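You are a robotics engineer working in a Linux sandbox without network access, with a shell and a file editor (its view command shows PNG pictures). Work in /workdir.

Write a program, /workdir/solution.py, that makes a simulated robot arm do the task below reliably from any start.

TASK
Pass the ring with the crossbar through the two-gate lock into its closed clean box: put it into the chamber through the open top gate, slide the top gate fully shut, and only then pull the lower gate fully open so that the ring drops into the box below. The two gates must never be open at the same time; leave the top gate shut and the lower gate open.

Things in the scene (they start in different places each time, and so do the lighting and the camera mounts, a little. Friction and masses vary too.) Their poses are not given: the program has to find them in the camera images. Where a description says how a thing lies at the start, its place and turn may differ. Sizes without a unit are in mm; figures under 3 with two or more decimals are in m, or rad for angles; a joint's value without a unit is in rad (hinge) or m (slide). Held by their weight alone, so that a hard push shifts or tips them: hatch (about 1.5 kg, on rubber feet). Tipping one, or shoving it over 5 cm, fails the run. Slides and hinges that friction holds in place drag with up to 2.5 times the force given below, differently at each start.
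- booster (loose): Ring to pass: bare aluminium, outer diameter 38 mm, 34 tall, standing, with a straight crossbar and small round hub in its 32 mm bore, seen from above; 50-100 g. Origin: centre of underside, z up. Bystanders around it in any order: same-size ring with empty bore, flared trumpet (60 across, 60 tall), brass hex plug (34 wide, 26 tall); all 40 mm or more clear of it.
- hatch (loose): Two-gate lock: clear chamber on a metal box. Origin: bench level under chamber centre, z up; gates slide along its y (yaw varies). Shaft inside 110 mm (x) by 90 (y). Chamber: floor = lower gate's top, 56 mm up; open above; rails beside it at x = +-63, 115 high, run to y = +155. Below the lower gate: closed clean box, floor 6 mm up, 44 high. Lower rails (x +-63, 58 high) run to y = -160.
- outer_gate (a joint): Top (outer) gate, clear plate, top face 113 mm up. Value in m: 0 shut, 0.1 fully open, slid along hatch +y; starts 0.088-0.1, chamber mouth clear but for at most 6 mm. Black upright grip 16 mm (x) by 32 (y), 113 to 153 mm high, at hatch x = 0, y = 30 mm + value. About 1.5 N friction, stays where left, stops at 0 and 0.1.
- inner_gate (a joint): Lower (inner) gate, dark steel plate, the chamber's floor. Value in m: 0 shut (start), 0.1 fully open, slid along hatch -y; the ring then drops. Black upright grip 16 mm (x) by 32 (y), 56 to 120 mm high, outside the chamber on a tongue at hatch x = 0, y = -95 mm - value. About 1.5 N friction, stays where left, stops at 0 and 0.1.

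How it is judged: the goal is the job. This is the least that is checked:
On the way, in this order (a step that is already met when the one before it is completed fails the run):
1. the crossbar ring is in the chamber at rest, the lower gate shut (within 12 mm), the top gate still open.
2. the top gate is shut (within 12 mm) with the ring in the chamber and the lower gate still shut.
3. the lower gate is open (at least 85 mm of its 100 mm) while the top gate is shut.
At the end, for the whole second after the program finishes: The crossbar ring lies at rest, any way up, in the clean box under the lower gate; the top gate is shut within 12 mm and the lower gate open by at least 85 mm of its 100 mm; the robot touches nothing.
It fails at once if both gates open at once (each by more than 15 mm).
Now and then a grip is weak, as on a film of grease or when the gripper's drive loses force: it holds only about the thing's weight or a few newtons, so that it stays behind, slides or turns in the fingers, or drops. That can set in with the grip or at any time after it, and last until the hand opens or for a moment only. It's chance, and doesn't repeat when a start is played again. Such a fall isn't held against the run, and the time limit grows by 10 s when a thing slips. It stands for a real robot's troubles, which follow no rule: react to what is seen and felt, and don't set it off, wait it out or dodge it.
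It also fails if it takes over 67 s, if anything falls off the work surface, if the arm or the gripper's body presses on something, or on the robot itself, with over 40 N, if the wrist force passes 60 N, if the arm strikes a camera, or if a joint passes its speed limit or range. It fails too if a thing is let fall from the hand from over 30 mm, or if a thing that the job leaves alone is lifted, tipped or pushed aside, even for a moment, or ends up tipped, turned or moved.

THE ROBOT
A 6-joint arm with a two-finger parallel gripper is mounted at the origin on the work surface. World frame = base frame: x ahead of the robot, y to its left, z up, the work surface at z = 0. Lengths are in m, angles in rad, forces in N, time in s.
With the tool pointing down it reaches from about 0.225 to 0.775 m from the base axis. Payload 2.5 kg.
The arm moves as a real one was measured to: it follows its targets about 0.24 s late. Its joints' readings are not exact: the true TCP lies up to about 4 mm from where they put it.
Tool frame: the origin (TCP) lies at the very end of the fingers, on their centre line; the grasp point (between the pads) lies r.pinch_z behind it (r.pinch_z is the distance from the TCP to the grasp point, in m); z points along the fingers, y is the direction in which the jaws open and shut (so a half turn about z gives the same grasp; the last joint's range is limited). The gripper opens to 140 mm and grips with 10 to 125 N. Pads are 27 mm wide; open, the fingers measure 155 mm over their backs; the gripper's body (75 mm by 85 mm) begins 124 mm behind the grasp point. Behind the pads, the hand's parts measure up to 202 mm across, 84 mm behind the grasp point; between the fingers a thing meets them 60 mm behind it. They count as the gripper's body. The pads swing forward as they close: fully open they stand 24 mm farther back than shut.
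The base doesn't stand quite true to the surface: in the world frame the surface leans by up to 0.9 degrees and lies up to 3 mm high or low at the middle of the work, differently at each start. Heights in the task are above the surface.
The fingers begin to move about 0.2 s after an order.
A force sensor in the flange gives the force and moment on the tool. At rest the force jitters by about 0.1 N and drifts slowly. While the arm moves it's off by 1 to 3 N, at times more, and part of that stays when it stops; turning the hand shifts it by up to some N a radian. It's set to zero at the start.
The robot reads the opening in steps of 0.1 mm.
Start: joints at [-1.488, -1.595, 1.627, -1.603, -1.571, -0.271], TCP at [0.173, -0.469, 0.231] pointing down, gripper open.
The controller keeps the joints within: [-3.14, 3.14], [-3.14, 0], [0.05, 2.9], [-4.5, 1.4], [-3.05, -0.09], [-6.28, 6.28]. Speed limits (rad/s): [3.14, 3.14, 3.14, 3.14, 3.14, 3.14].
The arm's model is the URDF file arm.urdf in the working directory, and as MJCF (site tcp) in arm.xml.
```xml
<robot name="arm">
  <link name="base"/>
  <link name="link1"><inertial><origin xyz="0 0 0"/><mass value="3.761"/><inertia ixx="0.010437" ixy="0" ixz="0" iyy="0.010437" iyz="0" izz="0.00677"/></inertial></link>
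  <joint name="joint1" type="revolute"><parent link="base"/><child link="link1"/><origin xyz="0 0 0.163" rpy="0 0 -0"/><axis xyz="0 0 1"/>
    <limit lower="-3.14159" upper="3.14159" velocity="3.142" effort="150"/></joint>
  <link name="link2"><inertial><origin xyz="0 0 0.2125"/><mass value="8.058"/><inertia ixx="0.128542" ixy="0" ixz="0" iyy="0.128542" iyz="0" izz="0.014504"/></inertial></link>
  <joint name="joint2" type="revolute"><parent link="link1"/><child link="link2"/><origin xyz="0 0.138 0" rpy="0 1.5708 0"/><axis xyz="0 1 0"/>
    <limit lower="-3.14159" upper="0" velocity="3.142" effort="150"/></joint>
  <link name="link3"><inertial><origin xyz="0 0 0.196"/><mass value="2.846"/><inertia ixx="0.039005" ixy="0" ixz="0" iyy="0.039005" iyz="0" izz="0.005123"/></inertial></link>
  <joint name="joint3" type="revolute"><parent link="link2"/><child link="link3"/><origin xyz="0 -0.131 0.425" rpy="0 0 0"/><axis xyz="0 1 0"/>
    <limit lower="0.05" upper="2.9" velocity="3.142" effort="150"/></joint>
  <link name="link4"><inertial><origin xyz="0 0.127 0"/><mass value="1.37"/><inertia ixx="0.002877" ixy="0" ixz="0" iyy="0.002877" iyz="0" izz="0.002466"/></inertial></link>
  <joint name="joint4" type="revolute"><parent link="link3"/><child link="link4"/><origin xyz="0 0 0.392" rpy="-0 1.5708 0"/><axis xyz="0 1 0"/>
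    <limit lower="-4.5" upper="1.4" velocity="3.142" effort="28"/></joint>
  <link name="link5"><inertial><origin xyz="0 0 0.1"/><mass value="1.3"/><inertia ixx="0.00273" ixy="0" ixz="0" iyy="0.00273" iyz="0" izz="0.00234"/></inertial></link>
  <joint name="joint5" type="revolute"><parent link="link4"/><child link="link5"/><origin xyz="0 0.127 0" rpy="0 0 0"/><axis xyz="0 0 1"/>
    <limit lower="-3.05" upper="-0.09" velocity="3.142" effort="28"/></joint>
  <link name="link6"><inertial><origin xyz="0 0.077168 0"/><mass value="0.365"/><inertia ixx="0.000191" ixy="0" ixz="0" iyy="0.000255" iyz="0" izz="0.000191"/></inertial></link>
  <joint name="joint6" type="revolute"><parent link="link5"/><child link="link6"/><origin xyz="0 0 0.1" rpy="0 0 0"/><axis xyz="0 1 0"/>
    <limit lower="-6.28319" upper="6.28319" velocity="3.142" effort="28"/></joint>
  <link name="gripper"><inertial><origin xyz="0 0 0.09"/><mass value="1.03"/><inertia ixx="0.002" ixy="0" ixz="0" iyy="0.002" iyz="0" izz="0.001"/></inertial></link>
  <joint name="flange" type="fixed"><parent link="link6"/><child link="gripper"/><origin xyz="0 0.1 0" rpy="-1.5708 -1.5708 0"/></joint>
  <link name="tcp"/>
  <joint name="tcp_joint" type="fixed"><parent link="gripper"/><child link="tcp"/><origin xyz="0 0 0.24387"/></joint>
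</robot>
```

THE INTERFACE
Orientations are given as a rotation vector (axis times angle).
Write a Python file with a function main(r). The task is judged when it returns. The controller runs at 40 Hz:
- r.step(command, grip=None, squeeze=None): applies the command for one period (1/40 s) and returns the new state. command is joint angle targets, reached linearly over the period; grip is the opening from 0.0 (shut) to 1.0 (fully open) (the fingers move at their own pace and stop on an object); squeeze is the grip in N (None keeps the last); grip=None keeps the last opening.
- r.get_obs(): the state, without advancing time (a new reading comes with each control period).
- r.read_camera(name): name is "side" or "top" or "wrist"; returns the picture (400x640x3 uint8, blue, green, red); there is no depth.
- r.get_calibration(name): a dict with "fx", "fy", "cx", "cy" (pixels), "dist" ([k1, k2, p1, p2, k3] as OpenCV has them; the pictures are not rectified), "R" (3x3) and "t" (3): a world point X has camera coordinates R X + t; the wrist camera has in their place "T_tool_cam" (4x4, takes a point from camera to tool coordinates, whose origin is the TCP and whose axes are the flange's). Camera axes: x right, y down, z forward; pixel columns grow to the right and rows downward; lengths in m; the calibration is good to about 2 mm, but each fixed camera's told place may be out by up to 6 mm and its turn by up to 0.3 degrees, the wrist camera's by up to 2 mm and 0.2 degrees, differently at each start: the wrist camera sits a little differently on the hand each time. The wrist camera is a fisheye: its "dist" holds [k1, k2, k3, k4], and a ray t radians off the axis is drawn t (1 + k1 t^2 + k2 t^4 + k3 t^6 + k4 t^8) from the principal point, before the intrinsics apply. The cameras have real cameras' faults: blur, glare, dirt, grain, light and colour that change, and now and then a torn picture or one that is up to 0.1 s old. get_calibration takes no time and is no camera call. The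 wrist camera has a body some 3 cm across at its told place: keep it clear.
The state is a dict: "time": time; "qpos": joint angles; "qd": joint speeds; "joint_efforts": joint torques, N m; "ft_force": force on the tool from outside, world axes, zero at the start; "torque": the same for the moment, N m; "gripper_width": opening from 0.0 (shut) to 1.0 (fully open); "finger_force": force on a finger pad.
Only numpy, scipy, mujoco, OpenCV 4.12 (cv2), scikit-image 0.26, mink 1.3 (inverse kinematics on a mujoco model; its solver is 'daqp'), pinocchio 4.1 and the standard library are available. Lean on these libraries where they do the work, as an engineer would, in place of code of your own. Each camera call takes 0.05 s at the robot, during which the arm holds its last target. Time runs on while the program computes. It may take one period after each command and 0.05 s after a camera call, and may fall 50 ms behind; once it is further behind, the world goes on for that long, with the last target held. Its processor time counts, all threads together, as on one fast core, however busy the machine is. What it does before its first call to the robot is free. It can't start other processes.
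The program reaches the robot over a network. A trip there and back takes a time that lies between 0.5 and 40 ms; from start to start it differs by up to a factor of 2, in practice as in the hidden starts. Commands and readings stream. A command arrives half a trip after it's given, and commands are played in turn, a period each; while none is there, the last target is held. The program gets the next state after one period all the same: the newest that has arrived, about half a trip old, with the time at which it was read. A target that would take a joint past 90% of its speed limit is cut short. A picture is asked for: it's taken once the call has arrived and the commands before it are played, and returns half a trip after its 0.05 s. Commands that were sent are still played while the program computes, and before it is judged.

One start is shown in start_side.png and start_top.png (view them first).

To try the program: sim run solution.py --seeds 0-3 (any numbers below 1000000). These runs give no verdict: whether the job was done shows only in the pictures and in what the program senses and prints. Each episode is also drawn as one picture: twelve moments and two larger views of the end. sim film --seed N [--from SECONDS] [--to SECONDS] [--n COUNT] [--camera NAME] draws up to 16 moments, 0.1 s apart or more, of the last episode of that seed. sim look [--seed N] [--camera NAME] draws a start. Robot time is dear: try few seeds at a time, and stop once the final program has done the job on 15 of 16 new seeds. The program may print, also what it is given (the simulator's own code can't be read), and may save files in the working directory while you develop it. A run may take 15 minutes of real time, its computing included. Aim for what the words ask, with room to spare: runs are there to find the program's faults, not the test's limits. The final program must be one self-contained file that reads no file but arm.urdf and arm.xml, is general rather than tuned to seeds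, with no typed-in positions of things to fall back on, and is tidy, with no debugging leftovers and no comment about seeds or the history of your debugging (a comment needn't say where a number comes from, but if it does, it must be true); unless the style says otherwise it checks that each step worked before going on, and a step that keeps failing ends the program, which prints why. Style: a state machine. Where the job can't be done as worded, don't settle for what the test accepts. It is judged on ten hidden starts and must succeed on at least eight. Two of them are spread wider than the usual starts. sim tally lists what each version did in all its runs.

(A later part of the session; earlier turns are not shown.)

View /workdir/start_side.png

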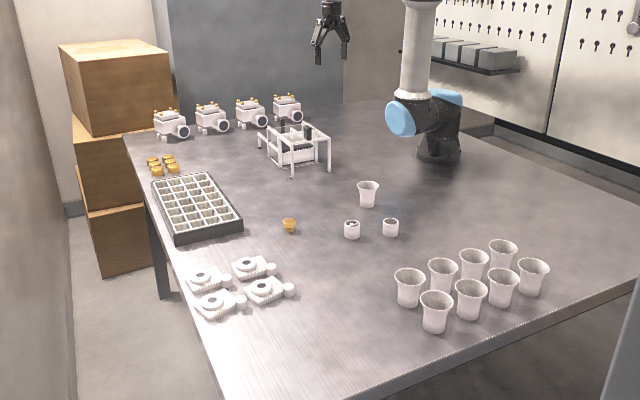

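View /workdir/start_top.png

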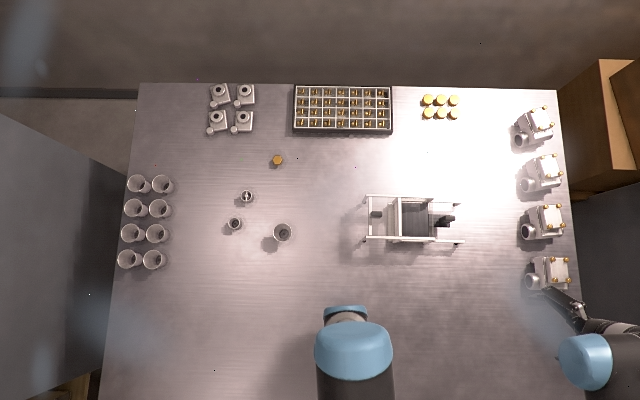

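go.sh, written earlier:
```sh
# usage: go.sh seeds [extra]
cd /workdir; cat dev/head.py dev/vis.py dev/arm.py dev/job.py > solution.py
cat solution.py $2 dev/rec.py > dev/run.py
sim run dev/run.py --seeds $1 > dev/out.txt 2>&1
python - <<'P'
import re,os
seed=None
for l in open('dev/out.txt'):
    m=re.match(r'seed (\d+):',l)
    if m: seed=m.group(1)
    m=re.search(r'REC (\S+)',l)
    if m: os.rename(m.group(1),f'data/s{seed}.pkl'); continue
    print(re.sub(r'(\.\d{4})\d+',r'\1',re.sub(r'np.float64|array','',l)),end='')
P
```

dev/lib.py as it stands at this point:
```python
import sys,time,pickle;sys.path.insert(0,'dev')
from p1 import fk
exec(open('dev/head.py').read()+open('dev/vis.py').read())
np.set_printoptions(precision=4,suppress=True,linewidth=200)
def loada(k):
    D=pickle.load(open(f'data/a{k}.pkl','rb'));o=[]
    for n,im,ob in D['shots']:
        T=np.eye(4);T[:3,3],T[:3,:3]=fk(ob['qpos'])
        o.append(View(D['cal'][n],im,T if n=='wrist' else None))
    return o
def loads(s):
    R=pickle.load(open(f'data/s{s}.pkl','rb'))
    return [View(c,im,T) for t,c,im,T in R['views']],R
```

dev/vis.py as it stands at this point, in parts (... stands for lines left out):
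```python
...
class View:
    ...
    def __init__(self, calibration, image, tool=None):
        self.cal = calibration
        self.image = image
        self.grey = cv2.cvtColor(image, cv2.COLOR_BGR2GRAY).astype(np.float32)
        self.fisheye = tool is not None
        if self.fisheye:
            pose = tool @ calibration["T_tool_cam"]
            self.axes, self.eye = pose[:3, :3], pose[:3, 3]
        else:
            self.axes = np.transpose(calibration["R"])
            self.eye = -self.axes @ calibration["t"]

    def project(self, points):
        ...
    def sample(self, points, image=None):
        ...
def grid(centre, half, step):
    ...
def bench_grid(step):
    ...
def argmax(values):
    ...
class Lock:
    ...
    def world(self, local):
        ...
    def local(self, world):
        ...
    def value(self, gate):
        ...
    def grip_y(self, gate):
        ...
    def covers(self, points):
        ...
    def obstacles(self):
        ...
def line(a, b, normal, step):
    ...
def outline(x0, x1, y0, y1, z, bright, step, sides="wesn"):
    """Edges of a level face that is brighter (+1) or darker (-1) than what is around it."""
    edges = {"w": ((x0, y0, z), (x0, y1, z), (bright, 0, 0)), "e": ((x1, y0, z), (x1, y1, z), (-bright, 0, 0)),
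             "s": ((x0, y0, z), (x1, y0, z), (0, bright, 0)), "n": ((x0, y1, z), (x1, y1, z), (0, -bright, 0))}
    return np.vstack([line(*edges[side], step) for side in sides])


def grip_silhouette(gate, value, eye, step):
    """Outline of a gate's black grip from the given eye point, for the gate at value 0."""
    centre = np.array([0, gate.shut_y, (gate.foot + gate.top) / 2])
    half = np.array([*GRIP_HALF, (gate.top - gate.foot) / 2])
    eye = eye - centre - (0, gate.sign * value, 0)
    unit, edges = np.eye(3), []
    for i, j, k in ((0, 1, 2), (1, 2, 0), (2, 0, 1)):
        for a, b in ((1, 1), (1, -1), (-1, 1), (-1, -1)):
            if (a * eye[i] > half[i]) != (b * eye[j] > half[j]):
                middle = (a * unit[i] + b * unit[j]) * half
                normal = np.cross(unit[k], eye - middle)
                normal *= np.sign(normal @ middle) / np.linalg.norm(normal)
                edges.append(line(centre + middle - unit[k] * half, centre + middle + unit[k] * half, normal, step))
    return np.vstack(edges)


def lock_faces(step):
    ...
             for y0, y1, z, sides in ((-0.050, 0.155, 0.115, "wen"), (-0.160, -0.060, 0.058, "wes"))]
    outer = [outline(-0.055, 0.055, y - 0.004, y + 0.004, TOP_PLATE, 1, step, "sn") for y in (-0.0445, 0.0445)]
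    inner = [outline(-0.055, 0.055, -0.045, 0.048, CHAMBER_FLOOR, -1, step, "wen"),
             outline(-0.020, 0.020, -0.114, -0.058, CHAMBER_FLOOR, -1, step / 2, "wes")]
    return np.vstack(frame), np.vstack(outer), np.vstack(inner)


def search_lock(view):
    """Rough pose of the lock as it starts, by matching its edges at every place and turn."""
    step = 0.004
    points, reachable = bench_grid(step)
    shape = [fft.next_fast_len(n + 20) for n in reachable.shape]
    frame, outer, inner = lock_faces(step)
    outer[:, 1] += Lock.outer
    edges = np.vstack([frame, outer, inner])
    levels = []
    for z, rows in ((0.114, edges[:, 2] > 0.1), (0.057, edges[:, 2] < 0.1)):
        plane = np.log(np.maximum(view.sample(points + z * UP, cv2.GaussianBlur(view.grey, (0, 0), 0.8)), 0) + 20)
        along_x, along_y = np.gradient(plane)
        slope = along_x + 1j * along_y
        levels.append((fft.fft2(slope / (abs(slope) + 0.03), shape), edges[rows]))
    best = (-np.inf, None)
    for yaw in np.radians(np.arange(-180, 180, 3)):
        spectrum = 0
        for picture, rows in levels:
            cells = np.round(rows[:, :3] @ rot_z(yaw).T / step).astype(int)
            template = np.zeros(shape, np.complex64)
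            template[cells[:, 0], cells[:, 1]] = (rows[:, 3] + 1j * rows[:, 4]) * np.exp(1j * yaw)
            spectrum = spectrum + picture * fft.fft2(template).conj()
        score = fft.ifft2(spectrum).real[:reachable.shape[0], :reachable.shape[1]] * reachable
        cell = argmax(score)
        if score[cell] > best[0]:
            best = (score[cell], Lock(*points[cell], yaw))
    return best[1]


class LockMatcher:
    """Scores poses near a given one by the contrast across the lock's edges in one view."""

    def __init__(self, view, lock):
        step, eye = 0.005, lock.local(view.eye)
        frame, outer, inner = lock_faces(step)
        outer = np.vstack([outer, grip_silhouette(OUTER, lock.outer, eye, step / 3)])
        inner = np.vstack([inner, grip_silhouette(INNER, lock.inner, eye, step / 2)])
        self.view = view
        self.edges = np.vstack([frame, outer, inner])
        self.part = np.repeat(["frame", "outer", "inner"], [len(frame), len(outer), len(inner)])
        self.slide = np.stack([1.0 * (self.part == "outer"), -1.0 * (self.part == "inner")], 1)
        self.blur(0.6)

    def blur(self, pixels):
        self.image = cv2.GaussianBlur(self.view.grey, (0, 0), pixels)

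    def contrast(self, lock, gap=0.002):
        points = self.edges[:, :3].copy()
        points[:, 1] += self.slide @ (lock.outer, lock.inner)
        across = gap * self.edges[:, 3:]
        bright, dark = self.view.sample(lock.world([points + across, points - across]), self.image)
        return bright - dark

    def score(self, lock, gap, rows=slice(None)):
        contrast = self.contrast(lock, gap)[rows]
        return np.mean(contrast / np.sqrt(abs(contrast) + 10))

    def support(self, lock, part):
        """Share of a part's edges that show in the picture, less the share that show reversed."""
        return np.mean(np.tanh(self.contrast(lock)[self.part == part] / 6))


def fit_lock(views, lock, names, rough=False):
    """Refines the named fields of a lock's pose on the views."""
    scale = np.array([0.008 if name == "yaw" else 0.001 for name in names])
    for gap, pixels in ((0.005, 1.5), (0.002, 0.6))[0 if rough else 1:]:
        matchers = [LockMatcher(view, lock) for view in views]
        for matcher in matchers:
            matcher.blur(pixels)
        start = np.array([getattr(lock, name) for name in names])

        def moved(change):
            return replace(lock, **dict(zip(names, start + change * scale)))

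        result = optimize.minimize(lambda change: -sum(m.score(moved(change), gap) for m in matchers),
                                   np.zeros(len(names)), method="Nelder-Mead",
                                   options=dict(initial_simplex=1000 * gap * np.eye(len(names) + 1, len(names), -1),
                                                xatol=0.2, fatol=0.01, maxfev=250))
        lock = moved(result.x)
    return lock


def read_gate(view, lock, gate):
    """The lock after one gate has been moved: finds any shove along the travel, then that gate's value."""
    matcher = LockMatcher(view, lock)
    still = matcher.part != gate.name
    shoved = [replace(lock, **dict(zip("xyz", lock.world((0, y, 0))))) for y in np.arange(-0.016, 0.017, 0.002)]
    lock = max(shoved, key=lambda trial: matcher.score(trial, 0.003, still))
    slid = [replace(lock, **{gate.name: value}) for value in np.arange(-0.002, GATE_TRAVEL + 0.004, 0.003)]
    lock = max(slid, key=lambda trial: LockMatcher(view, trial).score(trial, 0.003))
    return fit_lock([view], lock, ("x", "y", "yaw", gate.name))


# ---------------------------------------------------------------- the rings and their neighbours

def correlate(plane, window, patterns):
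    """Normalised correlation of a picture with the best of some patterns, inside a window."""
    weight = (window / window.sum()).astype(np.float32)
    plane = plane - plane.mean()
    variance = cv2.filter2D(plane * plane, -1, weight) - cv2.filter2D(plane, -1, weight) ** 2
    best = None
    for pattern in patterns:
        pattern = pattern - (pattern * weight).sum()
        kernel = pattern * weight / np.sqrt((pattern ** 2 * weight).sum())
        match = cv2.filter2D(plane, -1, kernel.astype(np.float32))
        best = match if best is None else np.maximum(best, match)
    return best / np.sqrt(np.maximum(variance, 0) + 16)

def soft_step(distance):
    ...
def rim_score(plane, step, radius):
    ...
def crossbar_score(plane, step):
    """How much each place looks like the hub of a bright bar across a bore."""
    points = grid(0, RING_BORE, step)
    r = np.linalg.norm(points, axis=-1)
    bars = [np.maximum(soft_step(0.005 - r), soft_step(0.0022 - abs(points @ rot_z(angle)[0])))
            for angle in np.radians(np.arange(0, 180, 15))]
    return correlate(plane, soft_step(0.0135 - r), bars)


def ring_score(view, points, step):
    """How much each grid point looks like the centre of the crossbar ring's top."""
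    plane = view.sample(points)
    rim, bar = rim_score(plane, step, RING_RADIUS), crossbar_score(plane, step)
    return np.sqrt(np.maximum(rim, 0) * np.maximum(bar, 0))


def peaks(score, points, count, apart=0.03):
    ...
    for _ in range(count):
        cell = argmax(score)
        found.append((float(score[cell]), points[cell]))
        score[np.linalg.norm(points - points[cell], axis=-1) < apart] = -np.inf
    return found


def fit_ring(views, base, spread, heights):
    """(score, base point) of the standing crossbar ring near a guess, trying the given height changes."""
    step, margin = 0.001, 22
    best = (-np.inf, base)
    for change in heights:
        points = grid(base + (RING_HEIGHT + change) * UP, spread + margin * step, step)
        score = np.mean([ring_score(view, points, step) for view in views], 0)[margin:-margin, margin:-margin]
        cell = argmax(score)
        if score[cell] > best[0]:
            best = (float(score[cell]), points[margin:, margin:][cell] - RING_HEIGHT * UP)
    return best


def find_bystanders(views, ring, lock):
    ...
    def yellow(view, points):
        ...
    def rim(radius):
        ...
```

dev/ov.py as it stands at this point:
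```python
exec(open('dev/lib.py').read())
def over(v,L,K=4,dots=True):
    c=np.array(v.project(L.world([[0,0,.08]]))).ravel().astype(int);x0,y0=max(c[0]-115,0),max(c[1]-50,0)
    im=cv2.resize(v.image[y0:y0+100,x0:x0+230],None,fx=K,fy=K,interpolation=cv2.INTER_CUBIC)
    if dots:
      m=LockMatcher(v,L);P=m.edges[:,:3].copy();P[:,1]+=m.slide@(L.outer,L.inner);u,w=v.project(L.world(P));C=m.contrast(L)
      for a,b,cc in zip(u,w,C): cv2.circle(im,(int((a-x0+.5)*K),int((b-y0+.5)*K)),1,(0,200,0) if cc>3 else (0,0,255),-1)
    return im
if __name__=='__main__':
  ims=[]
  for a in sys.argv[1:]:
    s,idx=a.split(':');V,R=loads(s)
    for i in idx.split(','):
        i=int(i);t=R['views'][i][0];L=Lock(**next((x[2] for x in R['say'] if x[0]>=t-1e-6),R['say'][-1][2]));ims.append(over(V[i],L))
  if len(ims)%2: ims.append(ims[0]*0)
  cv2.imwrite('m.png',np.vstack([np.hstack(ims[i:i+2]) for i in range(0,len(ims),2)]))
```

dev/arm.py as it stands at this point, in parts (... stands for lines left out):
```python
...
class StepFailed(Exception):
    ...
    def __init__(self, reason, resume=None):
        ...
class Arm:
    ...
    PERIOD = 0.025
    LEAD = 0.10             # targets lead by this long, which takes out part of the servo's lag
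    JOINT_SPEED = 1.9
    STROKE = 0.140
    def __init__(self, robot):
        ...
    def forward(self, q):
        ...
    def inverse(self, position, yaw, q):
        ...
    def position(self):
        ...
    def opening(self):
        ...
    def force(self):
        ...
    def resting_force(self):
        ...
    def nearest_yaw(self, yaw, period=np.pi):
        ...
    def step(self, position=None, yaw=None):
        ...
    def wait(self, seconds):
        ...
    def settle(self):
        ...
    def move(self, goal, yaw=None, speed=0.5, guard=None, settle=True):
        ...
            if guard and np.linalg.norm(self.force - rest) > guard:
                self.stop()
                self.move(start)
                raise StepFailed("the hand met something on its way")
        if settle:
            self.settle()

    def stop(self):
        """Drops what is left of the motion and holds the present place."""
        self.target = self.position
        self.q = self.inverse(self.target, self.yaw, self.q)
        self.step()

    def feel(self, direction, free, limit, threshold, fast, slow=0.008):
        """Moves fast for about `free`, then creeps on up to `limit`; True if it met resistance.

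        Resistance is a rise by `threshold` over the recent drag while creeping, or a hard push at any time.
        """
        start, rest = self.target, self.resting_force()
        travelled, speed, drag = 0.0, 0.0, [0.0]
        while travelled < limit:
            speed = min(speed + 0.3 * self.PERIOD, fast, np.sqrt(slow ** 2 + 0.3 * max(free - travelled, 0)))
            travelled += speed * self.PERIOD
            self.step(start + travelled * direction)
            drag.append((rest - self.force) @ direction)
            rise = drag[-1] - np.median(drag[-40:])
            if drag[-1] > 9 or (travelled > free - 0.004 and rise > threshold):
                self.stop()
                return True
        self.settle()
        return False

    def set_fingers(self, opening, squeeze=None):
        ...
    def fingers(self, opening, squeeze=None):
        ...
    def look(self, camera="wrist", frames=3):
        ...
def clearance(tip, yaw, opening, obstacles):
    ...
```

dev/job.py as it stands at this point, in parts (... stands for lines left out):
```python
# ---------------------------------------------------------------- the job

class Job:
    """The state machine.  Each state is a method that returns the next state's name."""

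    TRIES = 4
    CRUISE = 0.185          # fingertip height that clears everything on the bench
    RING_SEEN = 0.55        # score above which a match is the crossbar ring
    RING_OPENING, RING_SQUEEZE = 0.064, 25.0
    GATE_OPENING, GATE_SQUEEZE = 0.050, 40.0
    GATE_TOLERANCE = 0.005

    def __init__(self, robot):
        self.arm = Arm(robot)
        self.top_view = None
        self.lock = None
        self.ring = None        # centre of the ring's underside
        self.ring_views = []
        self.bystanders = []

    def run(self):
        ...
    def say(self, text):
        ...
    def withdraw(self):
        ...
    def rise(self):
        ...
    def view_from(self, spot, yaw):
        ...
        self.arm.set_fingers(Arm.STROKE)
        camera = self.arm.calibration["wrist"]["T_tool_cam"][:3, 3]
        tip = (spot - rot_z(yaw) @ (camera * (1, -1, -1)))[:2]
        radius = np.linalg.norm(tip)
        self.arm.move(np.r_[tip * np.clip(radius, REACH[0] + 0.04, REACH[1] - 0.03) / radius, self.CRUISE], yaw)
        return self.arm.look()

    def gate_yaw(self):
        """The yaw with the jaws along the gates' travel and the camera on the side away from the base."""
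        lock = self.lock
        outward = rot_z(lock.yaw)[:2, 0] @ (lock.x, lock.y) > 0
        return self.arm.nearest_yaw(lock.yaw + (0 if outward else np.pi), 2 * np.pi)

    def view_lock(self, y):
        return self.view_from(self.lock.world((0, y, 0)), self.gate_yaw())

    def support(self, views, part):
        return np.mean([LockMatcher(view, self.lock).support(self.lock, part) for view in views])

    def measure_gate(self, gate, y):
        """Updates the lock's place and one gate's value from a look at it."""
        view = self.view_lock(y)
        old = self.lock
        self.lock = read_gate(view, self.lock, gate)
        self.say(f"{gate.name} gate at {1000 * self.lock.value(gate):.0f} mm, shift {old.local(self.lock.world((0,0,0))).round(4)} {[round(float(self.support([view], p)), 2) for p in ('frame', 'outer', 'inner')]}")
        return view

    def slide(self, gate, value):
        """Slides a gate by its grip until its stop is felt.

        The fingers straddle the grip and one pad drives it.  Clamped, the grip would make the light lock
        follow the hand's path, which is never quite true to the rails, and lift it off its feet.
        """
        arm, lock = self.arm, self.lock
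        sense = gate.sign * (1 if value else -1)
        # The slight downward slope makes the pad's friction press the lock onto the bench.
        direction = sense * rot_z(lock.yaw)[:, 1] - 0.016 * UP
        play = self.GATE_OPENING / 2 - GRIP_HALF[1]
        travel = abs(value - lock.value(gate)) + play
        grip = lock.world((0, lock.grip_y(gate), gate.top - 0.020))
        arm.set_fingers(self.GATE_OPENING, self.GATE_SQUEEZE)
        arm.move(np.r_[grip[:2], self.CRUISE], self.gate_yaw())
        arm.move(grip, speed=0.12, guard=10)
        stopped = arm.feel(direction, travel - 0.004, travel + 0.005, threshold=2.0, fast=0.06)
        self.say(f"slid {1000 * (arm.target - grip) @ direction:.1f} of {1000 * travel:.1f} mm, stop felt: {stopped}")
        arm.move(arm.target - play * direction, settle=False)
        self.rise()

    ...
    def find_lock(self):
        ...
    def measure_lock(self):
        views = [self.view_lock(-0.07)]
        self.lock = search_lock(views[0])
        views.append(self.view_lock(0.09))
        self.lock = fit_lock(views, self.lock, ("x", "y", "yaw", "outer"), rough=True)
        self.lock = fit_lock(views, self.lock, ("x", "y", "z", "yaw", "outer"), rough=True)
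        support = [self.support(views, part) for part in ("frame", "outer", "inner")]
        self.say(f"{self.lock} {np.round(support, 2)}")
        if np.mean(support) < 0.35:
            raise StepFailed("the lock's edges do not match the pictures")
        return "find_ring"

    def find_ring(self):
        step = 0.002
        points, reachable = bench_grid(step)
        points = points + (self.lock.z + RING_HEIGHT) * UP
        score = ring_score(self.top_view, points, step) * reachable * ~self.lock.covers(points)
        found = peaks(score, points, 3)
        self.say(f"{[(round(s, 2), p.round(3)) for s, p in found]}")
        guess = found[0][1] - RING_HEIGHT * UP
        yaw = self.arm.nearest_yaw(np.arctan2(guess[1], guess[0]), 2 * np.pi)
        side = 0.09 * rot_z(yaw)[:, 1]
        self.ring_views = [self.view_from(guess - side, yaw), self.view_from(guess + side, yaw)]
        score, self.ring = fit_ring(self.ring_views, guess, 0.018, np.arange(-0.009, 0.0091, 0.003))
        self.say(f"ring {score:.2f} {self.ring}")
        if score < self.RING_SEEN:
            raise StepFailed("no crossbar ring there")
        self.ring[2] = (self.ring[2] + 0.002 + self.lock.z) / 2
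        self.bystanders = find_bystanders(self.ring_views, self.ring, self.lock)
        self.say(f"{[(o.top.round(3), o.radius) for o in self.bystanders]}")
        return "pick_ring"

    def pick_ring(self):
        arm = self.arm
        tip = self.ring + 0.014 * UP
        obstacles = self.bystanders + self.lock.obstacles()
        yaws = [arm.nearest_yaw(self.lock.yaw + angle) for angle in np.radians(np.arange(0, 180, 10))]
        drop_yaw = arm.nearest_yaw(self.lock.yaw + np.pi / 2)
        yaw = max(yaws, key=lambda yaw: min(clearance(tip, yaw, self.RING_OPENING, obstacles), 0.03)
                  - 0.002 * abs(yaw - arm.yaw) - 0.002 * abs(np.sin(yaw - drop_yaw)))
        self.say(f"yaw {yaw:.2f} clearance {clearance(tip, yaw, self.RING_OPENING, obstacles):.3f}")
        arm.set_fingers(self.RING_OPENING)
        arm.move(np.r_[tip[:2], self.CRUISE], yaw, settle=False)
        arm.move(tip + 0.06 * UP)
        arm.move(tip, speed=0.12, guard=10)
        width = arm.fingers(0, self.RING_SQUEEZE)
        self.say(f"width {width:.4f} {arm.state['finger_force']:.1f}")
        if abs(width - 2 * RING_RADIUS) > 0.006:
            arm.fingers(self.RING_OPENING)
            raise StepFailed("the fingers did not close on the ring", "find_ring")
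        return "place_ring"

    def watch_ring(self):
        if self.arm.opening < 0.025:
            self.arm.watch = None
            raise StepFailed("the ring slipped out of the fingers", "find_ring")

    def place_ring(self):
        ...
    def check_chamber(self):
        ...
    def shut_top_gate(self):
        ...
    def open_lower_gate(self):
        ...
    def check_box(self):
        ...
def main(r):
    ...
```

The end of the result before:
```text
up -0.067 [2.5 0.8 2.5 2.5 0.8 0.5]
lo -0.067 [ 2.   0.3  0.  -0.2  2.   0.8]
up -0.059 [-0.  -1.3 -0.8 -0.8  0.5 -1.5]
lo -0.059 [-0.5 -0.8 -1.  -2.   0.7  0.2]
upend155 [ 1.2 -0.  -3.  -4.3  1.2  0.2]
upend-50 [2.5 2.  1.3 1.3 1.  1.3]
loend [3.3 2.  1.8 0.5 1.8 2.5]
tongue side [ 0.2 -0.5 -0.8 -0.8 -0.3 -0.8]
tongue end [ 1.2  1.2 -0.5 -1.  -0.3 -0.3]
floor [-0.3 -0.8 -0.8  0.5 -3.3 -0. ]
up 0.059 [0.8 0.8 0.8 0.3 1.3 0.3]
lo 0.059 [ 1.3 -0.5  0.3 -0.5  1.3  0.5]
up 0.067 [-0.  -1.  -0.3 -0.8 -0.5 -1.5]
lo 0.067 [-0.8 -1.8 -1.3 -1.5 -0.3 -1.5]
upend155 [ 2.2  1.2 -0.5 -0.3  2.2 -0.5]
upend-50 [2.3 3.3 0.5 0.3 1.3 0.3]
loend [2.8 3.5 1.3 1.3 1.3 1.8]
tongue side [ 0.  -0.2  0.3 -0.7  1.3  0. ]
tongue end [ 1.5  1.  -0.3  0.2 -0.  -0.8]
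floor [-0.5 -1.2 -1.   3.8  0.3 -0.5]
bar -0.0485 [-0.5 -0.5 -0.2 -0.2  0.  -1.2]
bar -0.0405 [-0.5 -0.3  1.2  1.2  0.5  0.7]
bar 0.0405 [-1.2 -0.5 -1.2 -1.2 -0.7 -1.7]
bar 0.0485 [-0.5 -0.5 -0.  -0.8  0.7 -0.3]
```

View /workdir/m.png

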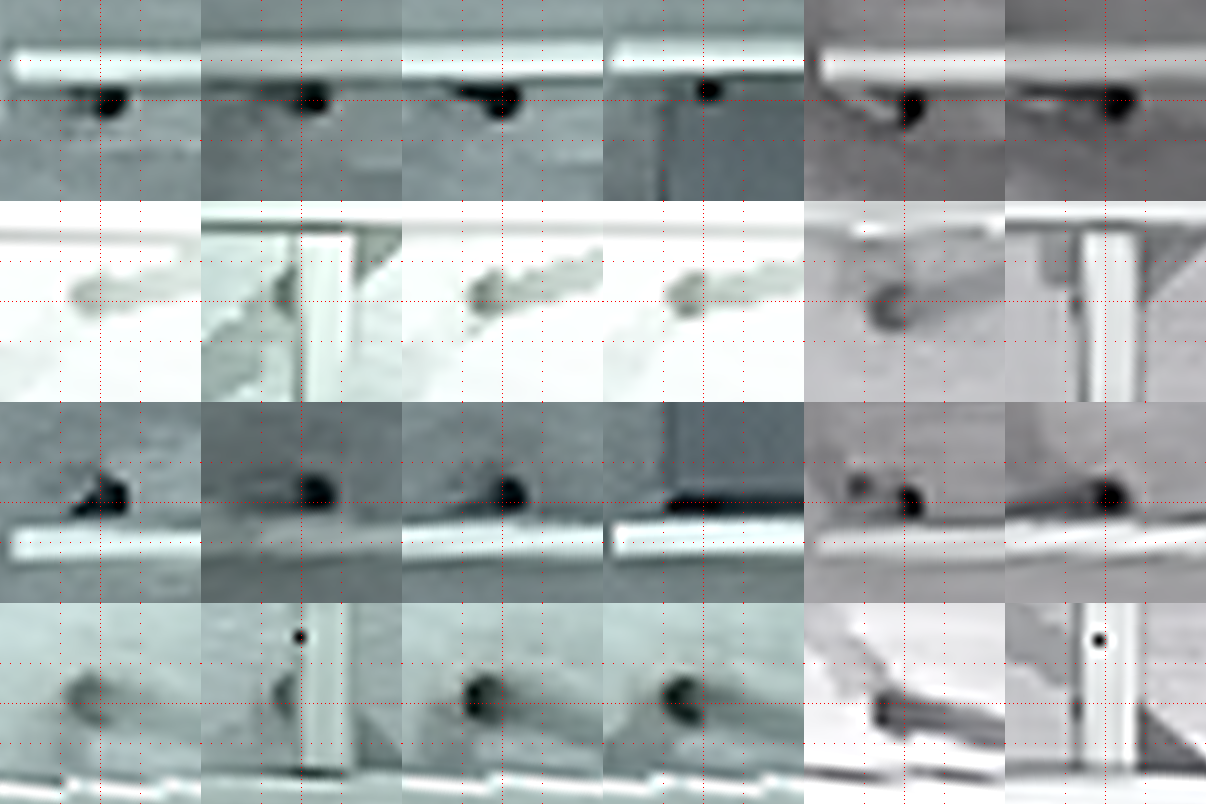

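```bash
cd /workdir; cat > dev/ed.py <<'E'
def sub(s,a,b):
    assert a in s,a
    return s.replace(a,b)
def between(s,a,b,new):
    i=s.index(a);j=s.index(b,i);return s[:i]+new+s[j:]
E
python - <<'E'
exec(open('dev/ed.py').read())
s=open('dev/vis.py').read()
s=between(s,'def grip_silhouette','def search_lock','''def grip_box(lock, gate):
    """Centre and half sizes of a gate's grip in the lock's frame."""
    return (np.array([0, lock.grip_y(gate), (gate.foot + gate.top) / 2]),
            np.array([*GRIP_HALF, (gate.top - gate.foot) / 2]))


def silhouette(centre, half, eye, step):
    """Outline of a black box as seen from the eye point."""
    eye, unit, edges = eye - centre, np.eye(3), []
    for i, j, k in ((0, 1, 2), (1, 2, 0), (2, 0, 1)):
        for a, b in ((1, 1), (1, -1), (-1, 1), (-1, -1)):
            if (a * eye[i] > half[i]) != (b * eye[j] > half[j]):
                middle = (a * unit[i] + b * unit[j]) * half
                normal = np.cross(unit[k], eye - middle)
                normal *= np.sign(normal @ middle) / np.linalg.norm(normal)
                edges.append(line(centre + middle - unit[k] * half, centre + middle + unit[k] * half, normal, step))
    return np.vstack(edges)


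def in_line_with(centre, half, eye, points):
    """Whether the line from the eye through each point passes through a box."""
    rays = points - eye + 1e-9
    a, b = (centre - half - eye) / rays, (centre + half - eye) / rays
    return np.minimum(a, b).max(1) < np.maximum(a, b).min(1)


def lock_faces(lock, step, end_step):
    """Edges of the lock's level faces: the frame's, the top gate's and the lower gate's.

    The few short edges that fix the lock along its length are sampled at `end_step`.
    """
    frame = []
    for x in (-0.063, 0.063):
        sides = (x - 0.0035, x + 0.0035)
        frame += [outline(*sides, -0.049, 0.155, 0.115, 1, step, "we"),
                  outline(*sides, -0.049, 0.155, 0.115, 1, end_step, "n"),
                  outline(*sides, -0.159, -0.060, 0.058, 1, step, "we"),
                  outline(*sides, -0.159, -0.060, 0.058, 1, end_step, "s"),
                  outline(*sides, -0.143, 0.143, 0.002, 1, 1.5 * end_step, "sn"),       # the black feet
                  line((0.055 * np.sign(x), -0.04, CHAMBER_FLOOR), (0.055 * np.sign(x), 0.04, CHAMBER_FLOOR),
                       (np.sign(x), 0, 0), step)]
    outer = [outline(-0.055, 0.055, y - 0.0045, y + 0.0045, TOP_PLATE, 1, step, "sn")
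             for y in lock.outer + np.array([-0.0445, 0.0445])]
    tongue = (-0.020, 0.020, -0.114 - lock.inner, -0.058 - lock.inner, CHAMBER_FLOOR, -1)
    return np.vstack(frame), np.vstack(outer), np.vstack([outline(*tongue, step / 2, "we"),
                                                          outline(*tongue, end_step, "s")])


''')
s=sub(s,'''    frame, outer, inner = lock_faces(step)
    outer[:, 1] += Lock.outer
    edges = np.vstack([frame, outer, inner])
''','''    edges = np.vstack(lock_faces(Lock(0, 0, 0, 0), step, step))
''')
s=sub(s,"(0.057, edges[:, 2] < 0.1)","(0.057, abs(edges[:, 2] - 0.057) < 0.01)")
s=between(s,'class LockMatcher','# ------','''class LockMatcher:
    """Scores poses near a given one by the contrast across the lock's edges in one view."""

    def __init__(self, view, lock):
        eye = lock.local(view.eye)
        parts = list(lock_faces(lock, 0.005, 0.001))
        grips = [grip_box(lock, gate) for gate in (OUTER, INNER)]
        for centre, half in grips:
            parts = [part[~in_line_with(centre, half + 0.002, eye, part[:, :3])] for part in parts]
        top, lower = (silhouette(centre, half, eye, 0.001) for centre, half in grips)
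        tongue = np.array([0, -0.075 - lock.inner, CHAMBER_FLOOR]), np.array([0.022, 0.041, 0.002])
        parts[1] = np.vstack([parts[1], top])
        parts[2] = np.vstack([parts[2], lower[~in_line_with(*tongue, eye, lower[:, :3])]])
        self.view, self.lock = view, lock
        self.edges = np.vstack(parts)
        self.part = np.repeat(["frame", "outer", "inner"], [len(part) for part in parts])
        self.slide = np.stack([gate.sign * (self.part == gate.name) for gate in (OUTER, INNER)], 1)

    def contrast(self, lock, gap):
        points = self.edges[:, :3].copy()
        points[:, 1] += self.slide @ (lock.outer - self.lock.outer, lock.inner - self.lock.inner)
        across = gap * self.edges[:, 3:]
        bright, dark = self.view.sample(lock.world([points + across, points - across]), self.view.smooth)
        return bright - dark

    def score(self, lock, gap):
        contrast = self.contrast(lock, gap)
        return np.sum(contrast / np.sqrt(abs(contrast) + 10)) / 500

    def support(self, part):
        """Share of a part's edges that show in the picture, less the share that show reversed."""
        return np.mean(np.tanh(self.contrast(self.lock, 0.002)[self.part == part] / 6))


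def fit_lock(views, lock, names, gap=0.002):
    """Refines the named fields of a lock's pose; a wider gap across the edges catches larger errors."""
    matchers = [LockMatcher(view, lock) for view in views]
    start = np.array([getattr(lock, name) for name in names])
    scale = np.array([0.008 if name == "yaw" else 0.001 for name in names])

    def moved(change):
        return replace(lock, **dict(zip(names, start + change * scale)))

    simplex = 1000 * gap * np.eye(len(names) + 1, len(names), -1)
    result = optimize.minimize(lambda change: -sum(m.score(moved(change), gap) for m in matchers),
                               simplex[0], method="Nelder-Mead",
                               options=dict(initial_simplex=simplex, xatol=0.2, fatol=0.01, maxfev=250))
    return moved(result.x)


def read_gate(views, lock, gate, lowest=0.0):
    """Finds a gate anywhere along its travel, then the frame's place along the same line."""
    def score(value):
        trial = replace(lock, **{gate.name: value})
        return sum(LockMatcher(view, trial).score(trial, 0.003) for view in views)

    value = max(np.arange(lowest - 0.012, GATE_TRAVEL + 0.013, 0.003), key=score)
    lock = replace(lock, **{gate.name: value})
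    matchers = [LockMatcher(view, lock) for view in views]
    trials = [replace(lock, **dict(zip("xyz", lock.world((0, gate.sign * (value - v), 0)))), **{gate.name: v})
              for v in value + np.arange(-0.015, 0.0151, 0.0015) if lowest - 0.003 < v < GATE_TRAVEL + 0.003]
    lock = max(trials, key=lambda trial: sum(m.score(trial, 0.002) for m in matchers))
    return fit_lock(views, lock, ("x", "y", "yaw", gate.name))


def locate_lock(views, rough):
    """The lock as it starts, measured in two or more wrist views from a rough pose."""
    lock = fit_lock(views, rough, ("x", "y", "z", "yaw"), gap=0.004)
    lock = read_gate(views, lock, OUTER, lowest=0.088)
    return fit_lock(views, lock, ("x", "y", "z", "yaw", "outer"))


''')
s=sub(s,"        self.fisheye = tool","        self.smooth = cv2.GaussianBlur(self.grey, (0, 0), 0.7)\n        self.fisheye = tool")
s=sub(s,"cv2.GaussianBlur(view.grey, (0, 0), 0.8)","view.smooth")
s=sub(s,"-0.058 - lock.inner, CHAMBER_FLOOR, -1)","-0.058 - lock.inner, CHAMBER_FLOOR, -1)")
open('dev/vis.py','w').write(s)
E
cat > dev/t4.py <<'E'
exec(open('dev/lib.py').read())
def f(L): return np.round([L.x*1e3,L.y*1e3,L.z*1e3,np.degrees(L.yaw),L.outer*1e3,L.inner*1e3],1)
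def sup(V,L): return np.round([np.mean([LockMatcher(v,L).support(p) for v in V]) for p in('frame','outer','inner')],2)
for s in sys.argv[1:]:
    V,R=loads(s);print('seed',s);T=search_lock(V[0]);W=search_lock(V[1]);print(' top',f(T),'wrist',f(W));t=time.time()
    L=locate_lock(V[1:3],W);print('   ',f(L),sup(V[1:3],L),round(time.time()-t,2));print('   ',f(locate_lock(V[1:3],T)))
    for (t,*_),v in zip(R['views'],V):
        m=[x[1] for x in R['say'] if x[0]>=t-1e-6 and x[0]<t+.01 and 'gate at' in x[1]]
        if m:
            t=time.time();L=read_gate([v],L,OUTER if 'outer' in m[0] else INNER);print('   ',f(L),sup([v],L),round(time.time()-t,2))
    pk=[x for x in R['say'] if x[1].startswith('ring ')][0][3]
    P=grid(np.r_[pk[:2],L.z+.034],.25,.002)
    S=[ndimage.maximum_filter(ring_score(v,P,.002),n) for v,n in((V[0],11),(V[3],3),(V[4],3))]
    for nm,sc in(('top',S[0]),('wr',(S[1]+S[2])/2),('all',sum(S)/3)): print('  ',nm,[(round(a,2),p[:2].round(2).tolist()) for a,p in peaks(sc*~L.covers(P),P,3)])
E
python dev/t4.py 0 1 2 3
```

```text
seed 0
 top [ 595.5 -156.     0.   -18.    94.     0. ] wrist [ 591.5 -152.     0.   -18.    94.     0. ]
    [ 588.4 -158.3   -0.1  -16.8   99.6    0. ] [0.69 0.82 1.  ] 0.11
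    [ 588.4 -158.3   -0.1  -16.8   99.6    0. ]
   top [(0.62, [0.59, 0.38]), (0.44, [0.78, 0.14]), (0.43, [0.78, 0.39])]
   wr [(0.54, [0.59, 0.39]), (0.41, [0.84, 0.38]), (0.37, [0.46, 0.21])]
   all [(0.57, [0.59, 0.39]), (0.35, [0.84, 0.38]), (0.34, [0.82, 0.16])]
seed 1
 top [439.5 -28.    0.   15.   94.    0. ] wrist [443.5 -36.    0.   15.   94.    0. ]
    [443.2 -33.7  -0.6  15.3  93.    0. ] [0.91 0.95 0.97] 0.11
    [443.2 -33.6  -0.7  15.3  93.    0. ]
    [443.1 -33.7  -0.6  15.3  92.8   0. ] [0.94 0.9  0.96] 0.07
    [443.3 -33.6  -0.6  15.3   0.8   0. ] [0.89 0.97 0.99] 0.07
    [443.7 -33.2  -0.6  15.4   0.8  99.4] [0.81 0.96 1.  ] 0.07
   top [(0.74, [0.51, 0.3]), (0.63, [0.54, 0.32]), (0.43, [0.54, 0.28])]
   wr [(0.71, [0.52, 0.3]), (0.43, [0.77, 0.45]), (0.36, [0.49, 0.06])]
   all [(0.72, [0.52, 0.3]), (0.38, [0.77, 0.45]), (0.33, [0.77, 0.41])]
seed 2
 top [611.5 -92.    0.  -15.   94.    0. ] wrist [599.5 -96.    0.  -15.   94.    0. ]
    [599.8 -94.7  -3.2 -14.2  96.5   0. ] [0.78 0.95 0.98] 0.17
    [599.8 -94.8  -3.4 -14.2  96.7   0. ]
    [599.8 -94.7  -3.2 -14.1  96.5   0. ] [0.88 0.97 1.  ] 0.08
    [600.  -95.3  -3.2 -14.1   1.    0. ] [0.78 0.98 1.  ] 0.08
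    [600.2 -95.3  -3.2 -14.1   1.   98.5] [0.76 0.97 1.  ] 0.09
   top [(0.73, [0.51, 0.08]), (0.49, [0.53, 0.11]), (0.4, [0.63, 0.33])]
   wr [(0.74, [0.51, 0.09]), (0.48, [0.46, 0.34]), (0.4, [0.71, -0.1])]
   all [(0.74, [0.51, 0.09]), (0.39, [0.46, 0.34]), (0.35, [0.63, 0.34])]
seed 3
 top [ 435.5 -112.     0.     3.    94.     0. ] wrist [ 435.5 -112.     0.     3.    94.     0. ]
    [ 434.2 -105.3   -4.9    2.9   91.     0. ] [0.93 0.93 0.98] 0.1
    [ 434.2 -105.3   -4.9    2.9   91.     0. ]
    [ 434.  -105.    -4.9    2.9   90.1    0. ] [0.95 0.99 1.  ] 0.08
    [ 434.4 -104.9   -4.9    2.9    0.7    0. ] [0.94 1.   1.  ] 0.07
   top [(0.81, [0.48, 0.25]), (0.65, [0.5, 0.27]), (0.44, [0.61, 0.33])]
   wr [(0.76, [0.49, 0.26]), (0.47, [0.63, 0.35]), (0.37, [0.74, 0.12])]
   all [(0.78, [0.49, 0.26]), (0.43, [0.63, 0.35]), (0.34, [0.35, 0.02])]
```

```bash
cd /workdir; python - <<'E'
exec(open('dev/ed.py').read())
s=open('dev/vis.py').read()
s=sub(s,'''    rim, bar = rim_score(plane, step, RING_RADIUS), crossbar_score(plane, step)
    return np.sqrt(np.maximum(rim, 0) * np.maximum(bar, 0))
''','''    rim, bar = rim_score(plane, step, RING_RADIUS), crossbar_score(plane, step)
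    return np.cbrt(np.maximum(rim, 0) * np.maximum(bar, 0) ** 2)
''').replace("soft_step(0.005 - r)","soft_step(0.0058 - r)")
s=sub(s,'def fit_ring','''def search_ring(views, lock):
    """The likeliest few (score, base point) for the crossbar ring standing anywhere on the bench."""
    step = 0.002
    points, reachable = bench_grid(step)
    points = points + lock.z * UP
    score = np.mean([ndimage.maximum_filter(ring_score(view, points + RING_HEIGHT * UP, step), 3) for view in views], 0)
    return peaks(score * reachable * ~lock.covers(points), points, 3)


def fit_ring''')
open('dev/vis.py','w').write(s)
s=open('dev/arm.py').read()
s=sub(s,'''    def stop(self):''','''    def descend(self, goal, top):
        """Goes straight down around a thing, creeping past the height of its top in case a finger lands on it."""
        self.move(np.r_[goal[:2], top + 0.004], settle=False)
        self.wait(0.2)
        if self.feel(-UP, 0, 0.013, threshold=5, fast=0.02, slow=0.02, settle=False):
            raise StepFailed("a finger landed on top of something")
        self.move(goal, guard=10)

    def stop(self):''')
s=sub(s,"fast, slow=0.008):","fast, slow=0.008, settle=True):")
s=sub(s,'''                return True
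        self.settle()
''','''                return True
        if settle:
            self.settle()
''')
open('dev/arm.py','w').write(s)
s=open('dev/job.py').read()
s=sub(s,"LockMatcher(view, self.lock).support(self.lock, part)","LockMatcher(view, self.lock).support(part)")
s=sub(s,"read_gate(view,","read_gate([view],")
s=between(s,'        self.lock = fit_lock(views, self.lock, ("x", "y", "yaw"',"        support =","        self.lock = locate_lock(views, self.lock)\n")
s=sub(s,"self.gate_yaw())\n        arm.move(grip, speed=0.12, guard=10)","self.gate_yaw())\n        arm.descend(grip, lock.z + gate.top)")
s=sub(s,"        arm.move(tip + 0.06 * UP)\n        arm.move(tip, speed=0.12, guard=10)\n","        arm.descend(tip, self.ring[2] + RING_HEIGHT)\n")
s=between(s,"    def find_ring","    def pick_ring",'''    def find_ring(self):
        """Takes a close look at the likeliest place; what else the wrist camera sees is kept for another try."""
        self.leads = self.leads or search_ring([self.top_view], self.lock)
        self.say(f"{[(round(s, 2), p.round(3)) for s, p in self.leads]}")
        guess = max(self.leads, key=lambda lead: lead[0])[1]
        views = self.view_pair(guess)
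        score, ring = fit_ring(views, guess, 0.018, np.arange(-0.009, 0.0091, 0.003))
        others = [lead for lead in search_ring(views, self.lock) if np.linalg.norm(lead[1] - guess) > 0.035]
        self.say(f"ring {score:.2f} {ring} other {others[0]}")
        if score < max(self.RING_SEEN, others[0][0]):
            self.leads = [lead for lead in self.leads + others if np.linalg.norm(lead[1] - guess) > 0.035]
            raise StepFailed("no crossbar ring there")
        # Glare can bias the triangulated height, so it is averaged with the bench height under the lock.
        self.ring = np.r_[ring[:2], (ring[2] + 0.002 + self.lock.z) / 2]
        self.bystanders = find_bystanders(views, self.ring, self.lock)
        self.say(f"{[(o.top.round(3), o.radius) for o in self.bystanders]}")
        return "pick_ring"

    def find_fallen(self):
        self.view_pair(self.lost)
        self.arm.look("top")
        return "done"

''')
s=sub(s,"    def gate_yaw",'''    def view_pair(self, spot):
        """Two wrist pictures from either side of a spot, the nearer side first."""
        yaw = self.arm.nearest_yaw(np.arctan2(spot[1], spot[0]), 2 * np.pi)
        side = 0.08 * rot_z(yaw)[:, 1]
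        side *= 1 if side @ (self.arm.target - spot) > 0 else -1
        return [self.view_from(spot + side, yaw), self.view_from(spot - side, yaw)]

    def gate_yaw''')
s=sub(s,"self.ring_views = []","self.leads = []").replace("RING_SEEN = 0.55","RING_SEEN = 0.48")
s=sub(s,'''            raise StepFailed("the ring slipped out of the fingers", "find_ring")''','''            self.lost = self.arm.position
            raise StepFailed(f"the ring slipped out of the fingers {self.lost}", "find_fallen")''')
open('dev/job.py','w').write(s)
E
python dev/t4.py 0 1 2 3 | grep -E "top \[\(|wr "; bash dev/go.sh 3-8
```

```text
   top [(0.67, [0.59, 0.38]), (0.48, [0.8, 0.15]), (0.43, [0.62, 0.39])]
   wr [(0.56, [0.59, 0.39]), (0.45, [0.84, 0.39]), (0.41, [0.46, 0.21])]
   top [(0.76, [0.51, 0.3]), (0.64, [0.54, 0.32]), (0.45, [0.47, 0.13])]
   wr [(0.74, [0.53, 0.3]), (0.45, [0.77, 0.45]), (0.34, [0.59, 0.36])]
   top [(0.76, [0.51, 0.08]), (0.5, [0.53, 0.11]), (0.47, [0.63, 0.33])]
   wr [(0.77, [0.51, 0.09]), (0.44, [0.7, -0.14]), (0.44, [0.71, -0.1])]
   top [(0.84, [0.48, 0.25]), (0.68, [0.5, 0.27]), (0.47, [0.61, 0.33])]
   wr [(0.8, [0.49, 0.26]), (0.37, [0.47, 0.17]), (0.37, [0.63, 0.35])]
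seed 3: ran (16.21 s, 1.58 s of it while the program computed)
  peaks (forces smoothed over 0.04 s; joint_speed as a share of its limit): {'wrist_N': 4.0, 'joint_speed': 0.43}
  printed:
      0.0 s  find_lock
      0.3 s  measure_lock
      3.9 s  Lock(x=(0.4341), y=(-0.1049), z=(-0.0047), yaw=(0.0513), outer=(0.0905), inner=0.0) [0.94 0.93 0.99]
      3.9 s  find_ring
      3.9 s  [(0.84, ([ 0.49 ,  0.254, -0.005])), (0.51, ([ 0.476, -0.622, -0.005])), (0.5, ([ 0.328, -0.64 , -0.005]))]
      7.0 s  ring 0.81 [ 0.4895      0.261      -0.0047] other (0.5671, ([ 0.7875    ,  0.024     , -0.0047]))
      7.0 s  [(([0.462, 0.345, 0.022]), 0.02), (([0.486, 0.169, 0.056]), 0.03), (([0.632, 0.353, 0.03 ]), 0.019)]
      7.0 s  pick_ring
      7.0 s  yaw 1.10 clearance 0.033
     11.1 s  width 0.0371 24.7
     11.1 s  place_ring
     11.4 s  place_ring failed: the ring slipped out of the fingers [0.4893 0.2609 0.0438]
     12.0 s  find_fallen
     14.9 s  done: the ring is in the clean box, the top gate shut and the lower gate open
seed 4: ran (36.66 s, 1.84 s of it while the program computed)
  peaks (forces smoothed over 0.04 s; joint_speed as a share of its limit): {'wrist_N': 8.99, 'joint_speed': 0.56}
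  printed:
      0.0 s  find_lock
      0.3 s  measure_lock
      4.2 s  Lock(x=(0.5715), y=(-0.0737), z=(-3.7684e-05), yaw=(-0.2530), outer=(0.0975), inner=0.0) [0.94 0.95 0.98]
      4.2 s  find_ring
      4.2 s  [(0.82, ([ 0.566,  0.306, -0.   ])), (0.46, ([ 0.644, -0.064, -0.   ])), (0.44, ([ 0.628,  0.198, -0.   ]))]
      7.3 s  ring 0.71 [ 0.5705      0.312      -0.0060] other (0.5476, ([ 7.8350e-01,  2.0000e-03, -3.7684e-05]))
      7.3 s  [(([0.44 , 0.252, 0.024]), 0.02), (([0.654, 0.292, 0.058]), 0.03), (([0.616, 0.202, 0.032]), 0.019)]
      7.3 s  pick_ring
      7.3 s  yaw 0.27 clearance 0.030
     11.2 s  width 0.0364 24.7
     11.2 s  place_ring
     16.7 s  touched True [ 0.     -0.     -0.0006]
     17.8 s  check_chamber
     19.8 s  outer gate at 97 mm, shift [-0.0001 -0.0001  0.    ] [0.99, 0.95, 0.99]
     19.8 s  chamber 0.82 [ 0.    -0.005  0.056]
     19.8 s  shut_top_gate
     25.1 s  slid 103.8 of 105.5 mm, stop felt: True
     26.9 s  outer gate at 2 mm, shift [ 0.0003 -0.0003  0.    ] [0.99, 0.92, 0.96]
     26.9 s  open_lower_gate
     32.2 s  slid 107.3 of 109.0 mm, stop felt: True
     34.3 s  inner gate at 100 mm, shift [0.0002 0.0002 0.    ] [0.84, 0.97, 1.0]
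     34.3 s  check_box
     35.4 s  done: the ring is in the clean box, the top gate shut and the lower gate open
seed 5: ran (37.39 s, 1.87 s of it while the program computed)
  peaks (forces smoothed over 0.04 s; joint_speed as a share of its limit): {'wrist_N': 8.51, 'joint_speed': 0.56}
  printed:
      0.0 s  find_lock
      0.3 s  measure_lock
      4.0 s  Lock(x=(0.4860), y=(-0.1220), z=(-0.0052), yaw=(-0.1323), outer=(0.0897), inner=0.0) [0.87 0.98 1.  ]
      4.0 s  find_ring
      4.0 s  [(0.81, ([ 0.48 ,  0.336, -0.005])), (0.62, ([ 0.116, -0.776, -0.005])), (0.53, ([ 0.318, -0.612, -0.005]))]
      7.2 s  ring 0.79 [ 0.4795     0.339     -0.0022] other (0.4780, ([ 0.2815   , -0.532    , -0.0052]))
      7.2 s  [(([0.49 , 0.231, 0.023]), 0.02), (([0.62 , 0.281, 0.057]), 0.03), (([0.58 , 0.211, 0.031]), 0.019)]
      7.2 s  pick_ring
      7.2 s  yaw 0.74 clearance 0.049
     11.1 s  width 0.0357 24.8
     11.1 s  place_ring
     17.3 s  touched True [ 0.     -0.     -0.0034]
     18.4 s  check_chamber
     20.4 s  outer gate at 89 mm, shift [-0.0001  0.0005  0.    ] [0.9, 0.98, 1.0]
     20.4 s  chamber 0.80 [ 0.001 -0.007  0.056]
     20.4 s  shut_top_gate
     25.6 s  slid 97.6 of 98.1 mm, stop felt: True
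     27.5 s  outer gate at 0 mm, shift [ 0.0004 -0.0001  0.    ] [0.88, 0.74, 1.0]
     27.5 s  open_lower_gate
     32.9 s  slid 107.8 of 109.0 mm, stop felt: True
     35.0 s  inner gate at 99 mm, shift [ 0.0003 -0.0002  0.    ] [0.79, 0.96, 1.0]
     35.0 s  check_box
     36.1 s  done: the ring is in the clean box, the top gate shut and the lower gate open
seed 6: ran (36.08 s, 1.94 s of it while the program computed)
  peaks (forces smoothed over 0.04 s; joint_speed as a share of its limit): {'wrist_N': 9.63, 'joint_speed': 0.56}
  printed:
      0.0 s  find_lock
      0.3 s  measure_lock
      4.3 s  Lock(x=(0.5177), y=(-0.0327), z=(0.0014), yaw=(-0.0785), outer=(0.1014), inner=0.0) [0.85 0.91 0.99]
      4.3 s  find_ring
      4.3 s  [(0.78, ([0.446, 0.224, 0.001])), (0.5, ([ 0.134, -0.684,  0.001])), (0.49, ([ 0.29 , -0.64 ,  0.001]))]
      7.3 s  ring 0.81 [0.4495    0.228     0.0014] other (0.5218, ([ 0.7815   , -0.092    ,  0.0014]))
      7.3 s  [(([0.62 , 0.25 , 0.028]), 0.02), (([0.618, 0.334, 0.062]), 0.03), (([0.47 , 0.344, 0.036]), 0.019)]
      7.3 s  pick_ring
      7.3 s  yaw 0.79 clearance 0.031
     11.3 s  width 0.0352 24.9
     11.3 s  place_ring
     16.1 s  touched True [-0.     -0.      0.0001]
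     17.1 s  check_chamber
     19.2 s  outer gate at 101 mm, shift [ 0. -0.  0.] [0.99, 0.9, 1.0]
     19.2 s  chamber 0.82 [-0.001 -0.004  0.056]
     19.2 s  shut_top_gate
     24.5 s  slid 108.6 of 110.3 mm, stop felt: True
     26.3 s  outer gate at 1 mm, shift [0.0003 0.0003 0.    ] [0.94, 0.79, 1.0]
     26.3 s  open_lower_gate
     31.6 s  slid 107.5 of 109.0 mm, stop felt: True
     33.7 s  inner gate at 100 mm, shift [0.0002 0.0001 0.    ] [0.82, 0.93, 1.0]
     33.7 s  check_box
     34.8 s  done: the ring is in the clean box, the top gate shut and the lower gate open
seed 7: ran (36.93 s, 2.12 s of it while the program computed)
  peaks (forces smoothed over 0.04 s; joint_speed as a share of its limit): {'wrist_N': 9.54, 'joint_speed': 0.56}
  printed:
      0.0 s  find_lock
      0.3 s  measure_lock
      3.9 s  Lock(x=(0.4821), y=(-0.1867), z=(-0.0026), yaw=(-0.1634), outer=(0.0924), inner=0.0) [0.95 0.99 0.99]
      3.9 s  find_ring
      3.9 s  [(0.8, ([ 0.504,  0.18 , -0.003])), (0.57, ([ 0.234, -0.574, -0.003])), (0.49, ([ 0.318, -0.618, -0.003]))]
      7.0 s  ring 0.82 [5.0450e-01 1.8500e-01 3.4136e-04] other (0.5746, ([ 0.7855    , -0.11      , -0.0026]))
      7.0 s  [(([0.439, 0.353, 0.026]), 0.02), (([0.626, 0.313, 0.06 ]), 0.03), (([0.557, 0.227, 0.034]), 0.019)]
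      7.0 s  pick_ring
      7.0 s  yaw 0.36 clearance 0.030
     11.0 s  width 0.0360 24.6
     11.0 s  place_ring
     16.5 s  touched True [ 0.0001 -0.0001 -0.0017]
     17.6 s  check_chamber
     19.6 s  outer gate at 92 mm, shift [-0.0001  0.0003  0.    ] [0.94, 0.96, 0.99]
     19.6 s  chamber 0.84 [-0.    -0.004  0.056]
     19.6 s  shut_top_gate
     25.0 s  slid 101.4 of 100.8 mm, stop felt: True
     26.8 s  outer gate at -0 mm, shift [ 0.0003 -0.0002  0.    ] [0.94, 0.87, 0.99]
     26.8 s  open_lower_gate
     32.4 s  slid 109.3 of 109.0 mm, stop felt: True
     34.5 s  inner gate at 99 mm, shift [-0.     -0.0003  0.    ] [0.88, 0.95, 1.0]
     34.5 s  check_box
     35.6 s  done: the ring is in the clean box, the top gate shut and the lower gate open
seed 8: ran (37.22 s, 1.94 s of it while the program computed)
  peaks (forces smoothed over 0.04 s; joint_speed as a share of its limit): {'wrist_N': 8.83, 'joint_speed': 0.56}
  printed:
      0.0 s  find_lock
      0.3 s  measure_lock
      4.1 s  Lock(x=(0.5485), y=(-0.1268), z=(-0.0014), yaw=(0.1670), outer=(0.1005), inner=0.0) [0.87 0.91 0.99]
      4.1 s  find_ring
      4.1 s  [(0.68, ([ 0.432,  0.342, -0.001])), (0.5, ([ 0.438, -0.658, -0.001])), (0.49, ([ 0.19 , -0.708, -0.001]))]
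      7.5 s  ring 0.77 [ 0.4315      0.348      -0.0044] other (0.5562, ([ 0.7815    ,  0.042     , -0.0014]))
      7.5 s  [(([0.582, 0.23 , 0.024]), 0.02), (([0.588, 0.302, 0.058]), 0.03), (([0.418, 0.234, 0.032]), 0.019)]
      7.5 s  pick_ring
      7.5 s  yaw 0.69 clearance 0.061
     11.3 s  width 0.0368 24.8
     11.3 s  place_ring
     17.2 s  touched True [ 0. -0. -0.]
     18.3 s  check_chamber
     20.2 s  outer gate at 100 mm, shift [-0.0001  0.0001  0.    ] [0.96, 0.93, 1.0]
     20.2 s  chamber 0.83 [-0.001 -0.004  0.056]
     20.2 s  shut_top_gate
     25.4 s  slid 107.4 of 108.7 mm, stop felt: True
     27.3 s  outer gate at 1 mm, shift [ 0.0008 -0.0002  0.    ] [0.93, 0.31, 1.0]
     27.3 s  open_lower_gate
     32.7 s  slid 107.8 of 109.0 mm, stop felt: True
     34.9 s  inner gate at 100 mm, shift [ 0.0001 -0.0005  0.    ] [0.77, 0.94, 1.0]
     34.9 s  check_box
     35.9 s  done: the ring is in the clean box, the top gate shut and the lower gate open
seed 3 drawn, picture: /workdir/pics/film_16_3.png
seed 4 drawn, picture: /workdir/pics/film_16_4.png
seed 5 drawn, picture: /workdir/pics/film_16_5.png
seed 6 drawn, picture: /workdir/pics/film_16_6.png
seed 7 drawn, picture: /workdir/pics/film_16_7.png
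seed 8 drawn, picture: /workdir/pics/film_16_8.png
6 run
```

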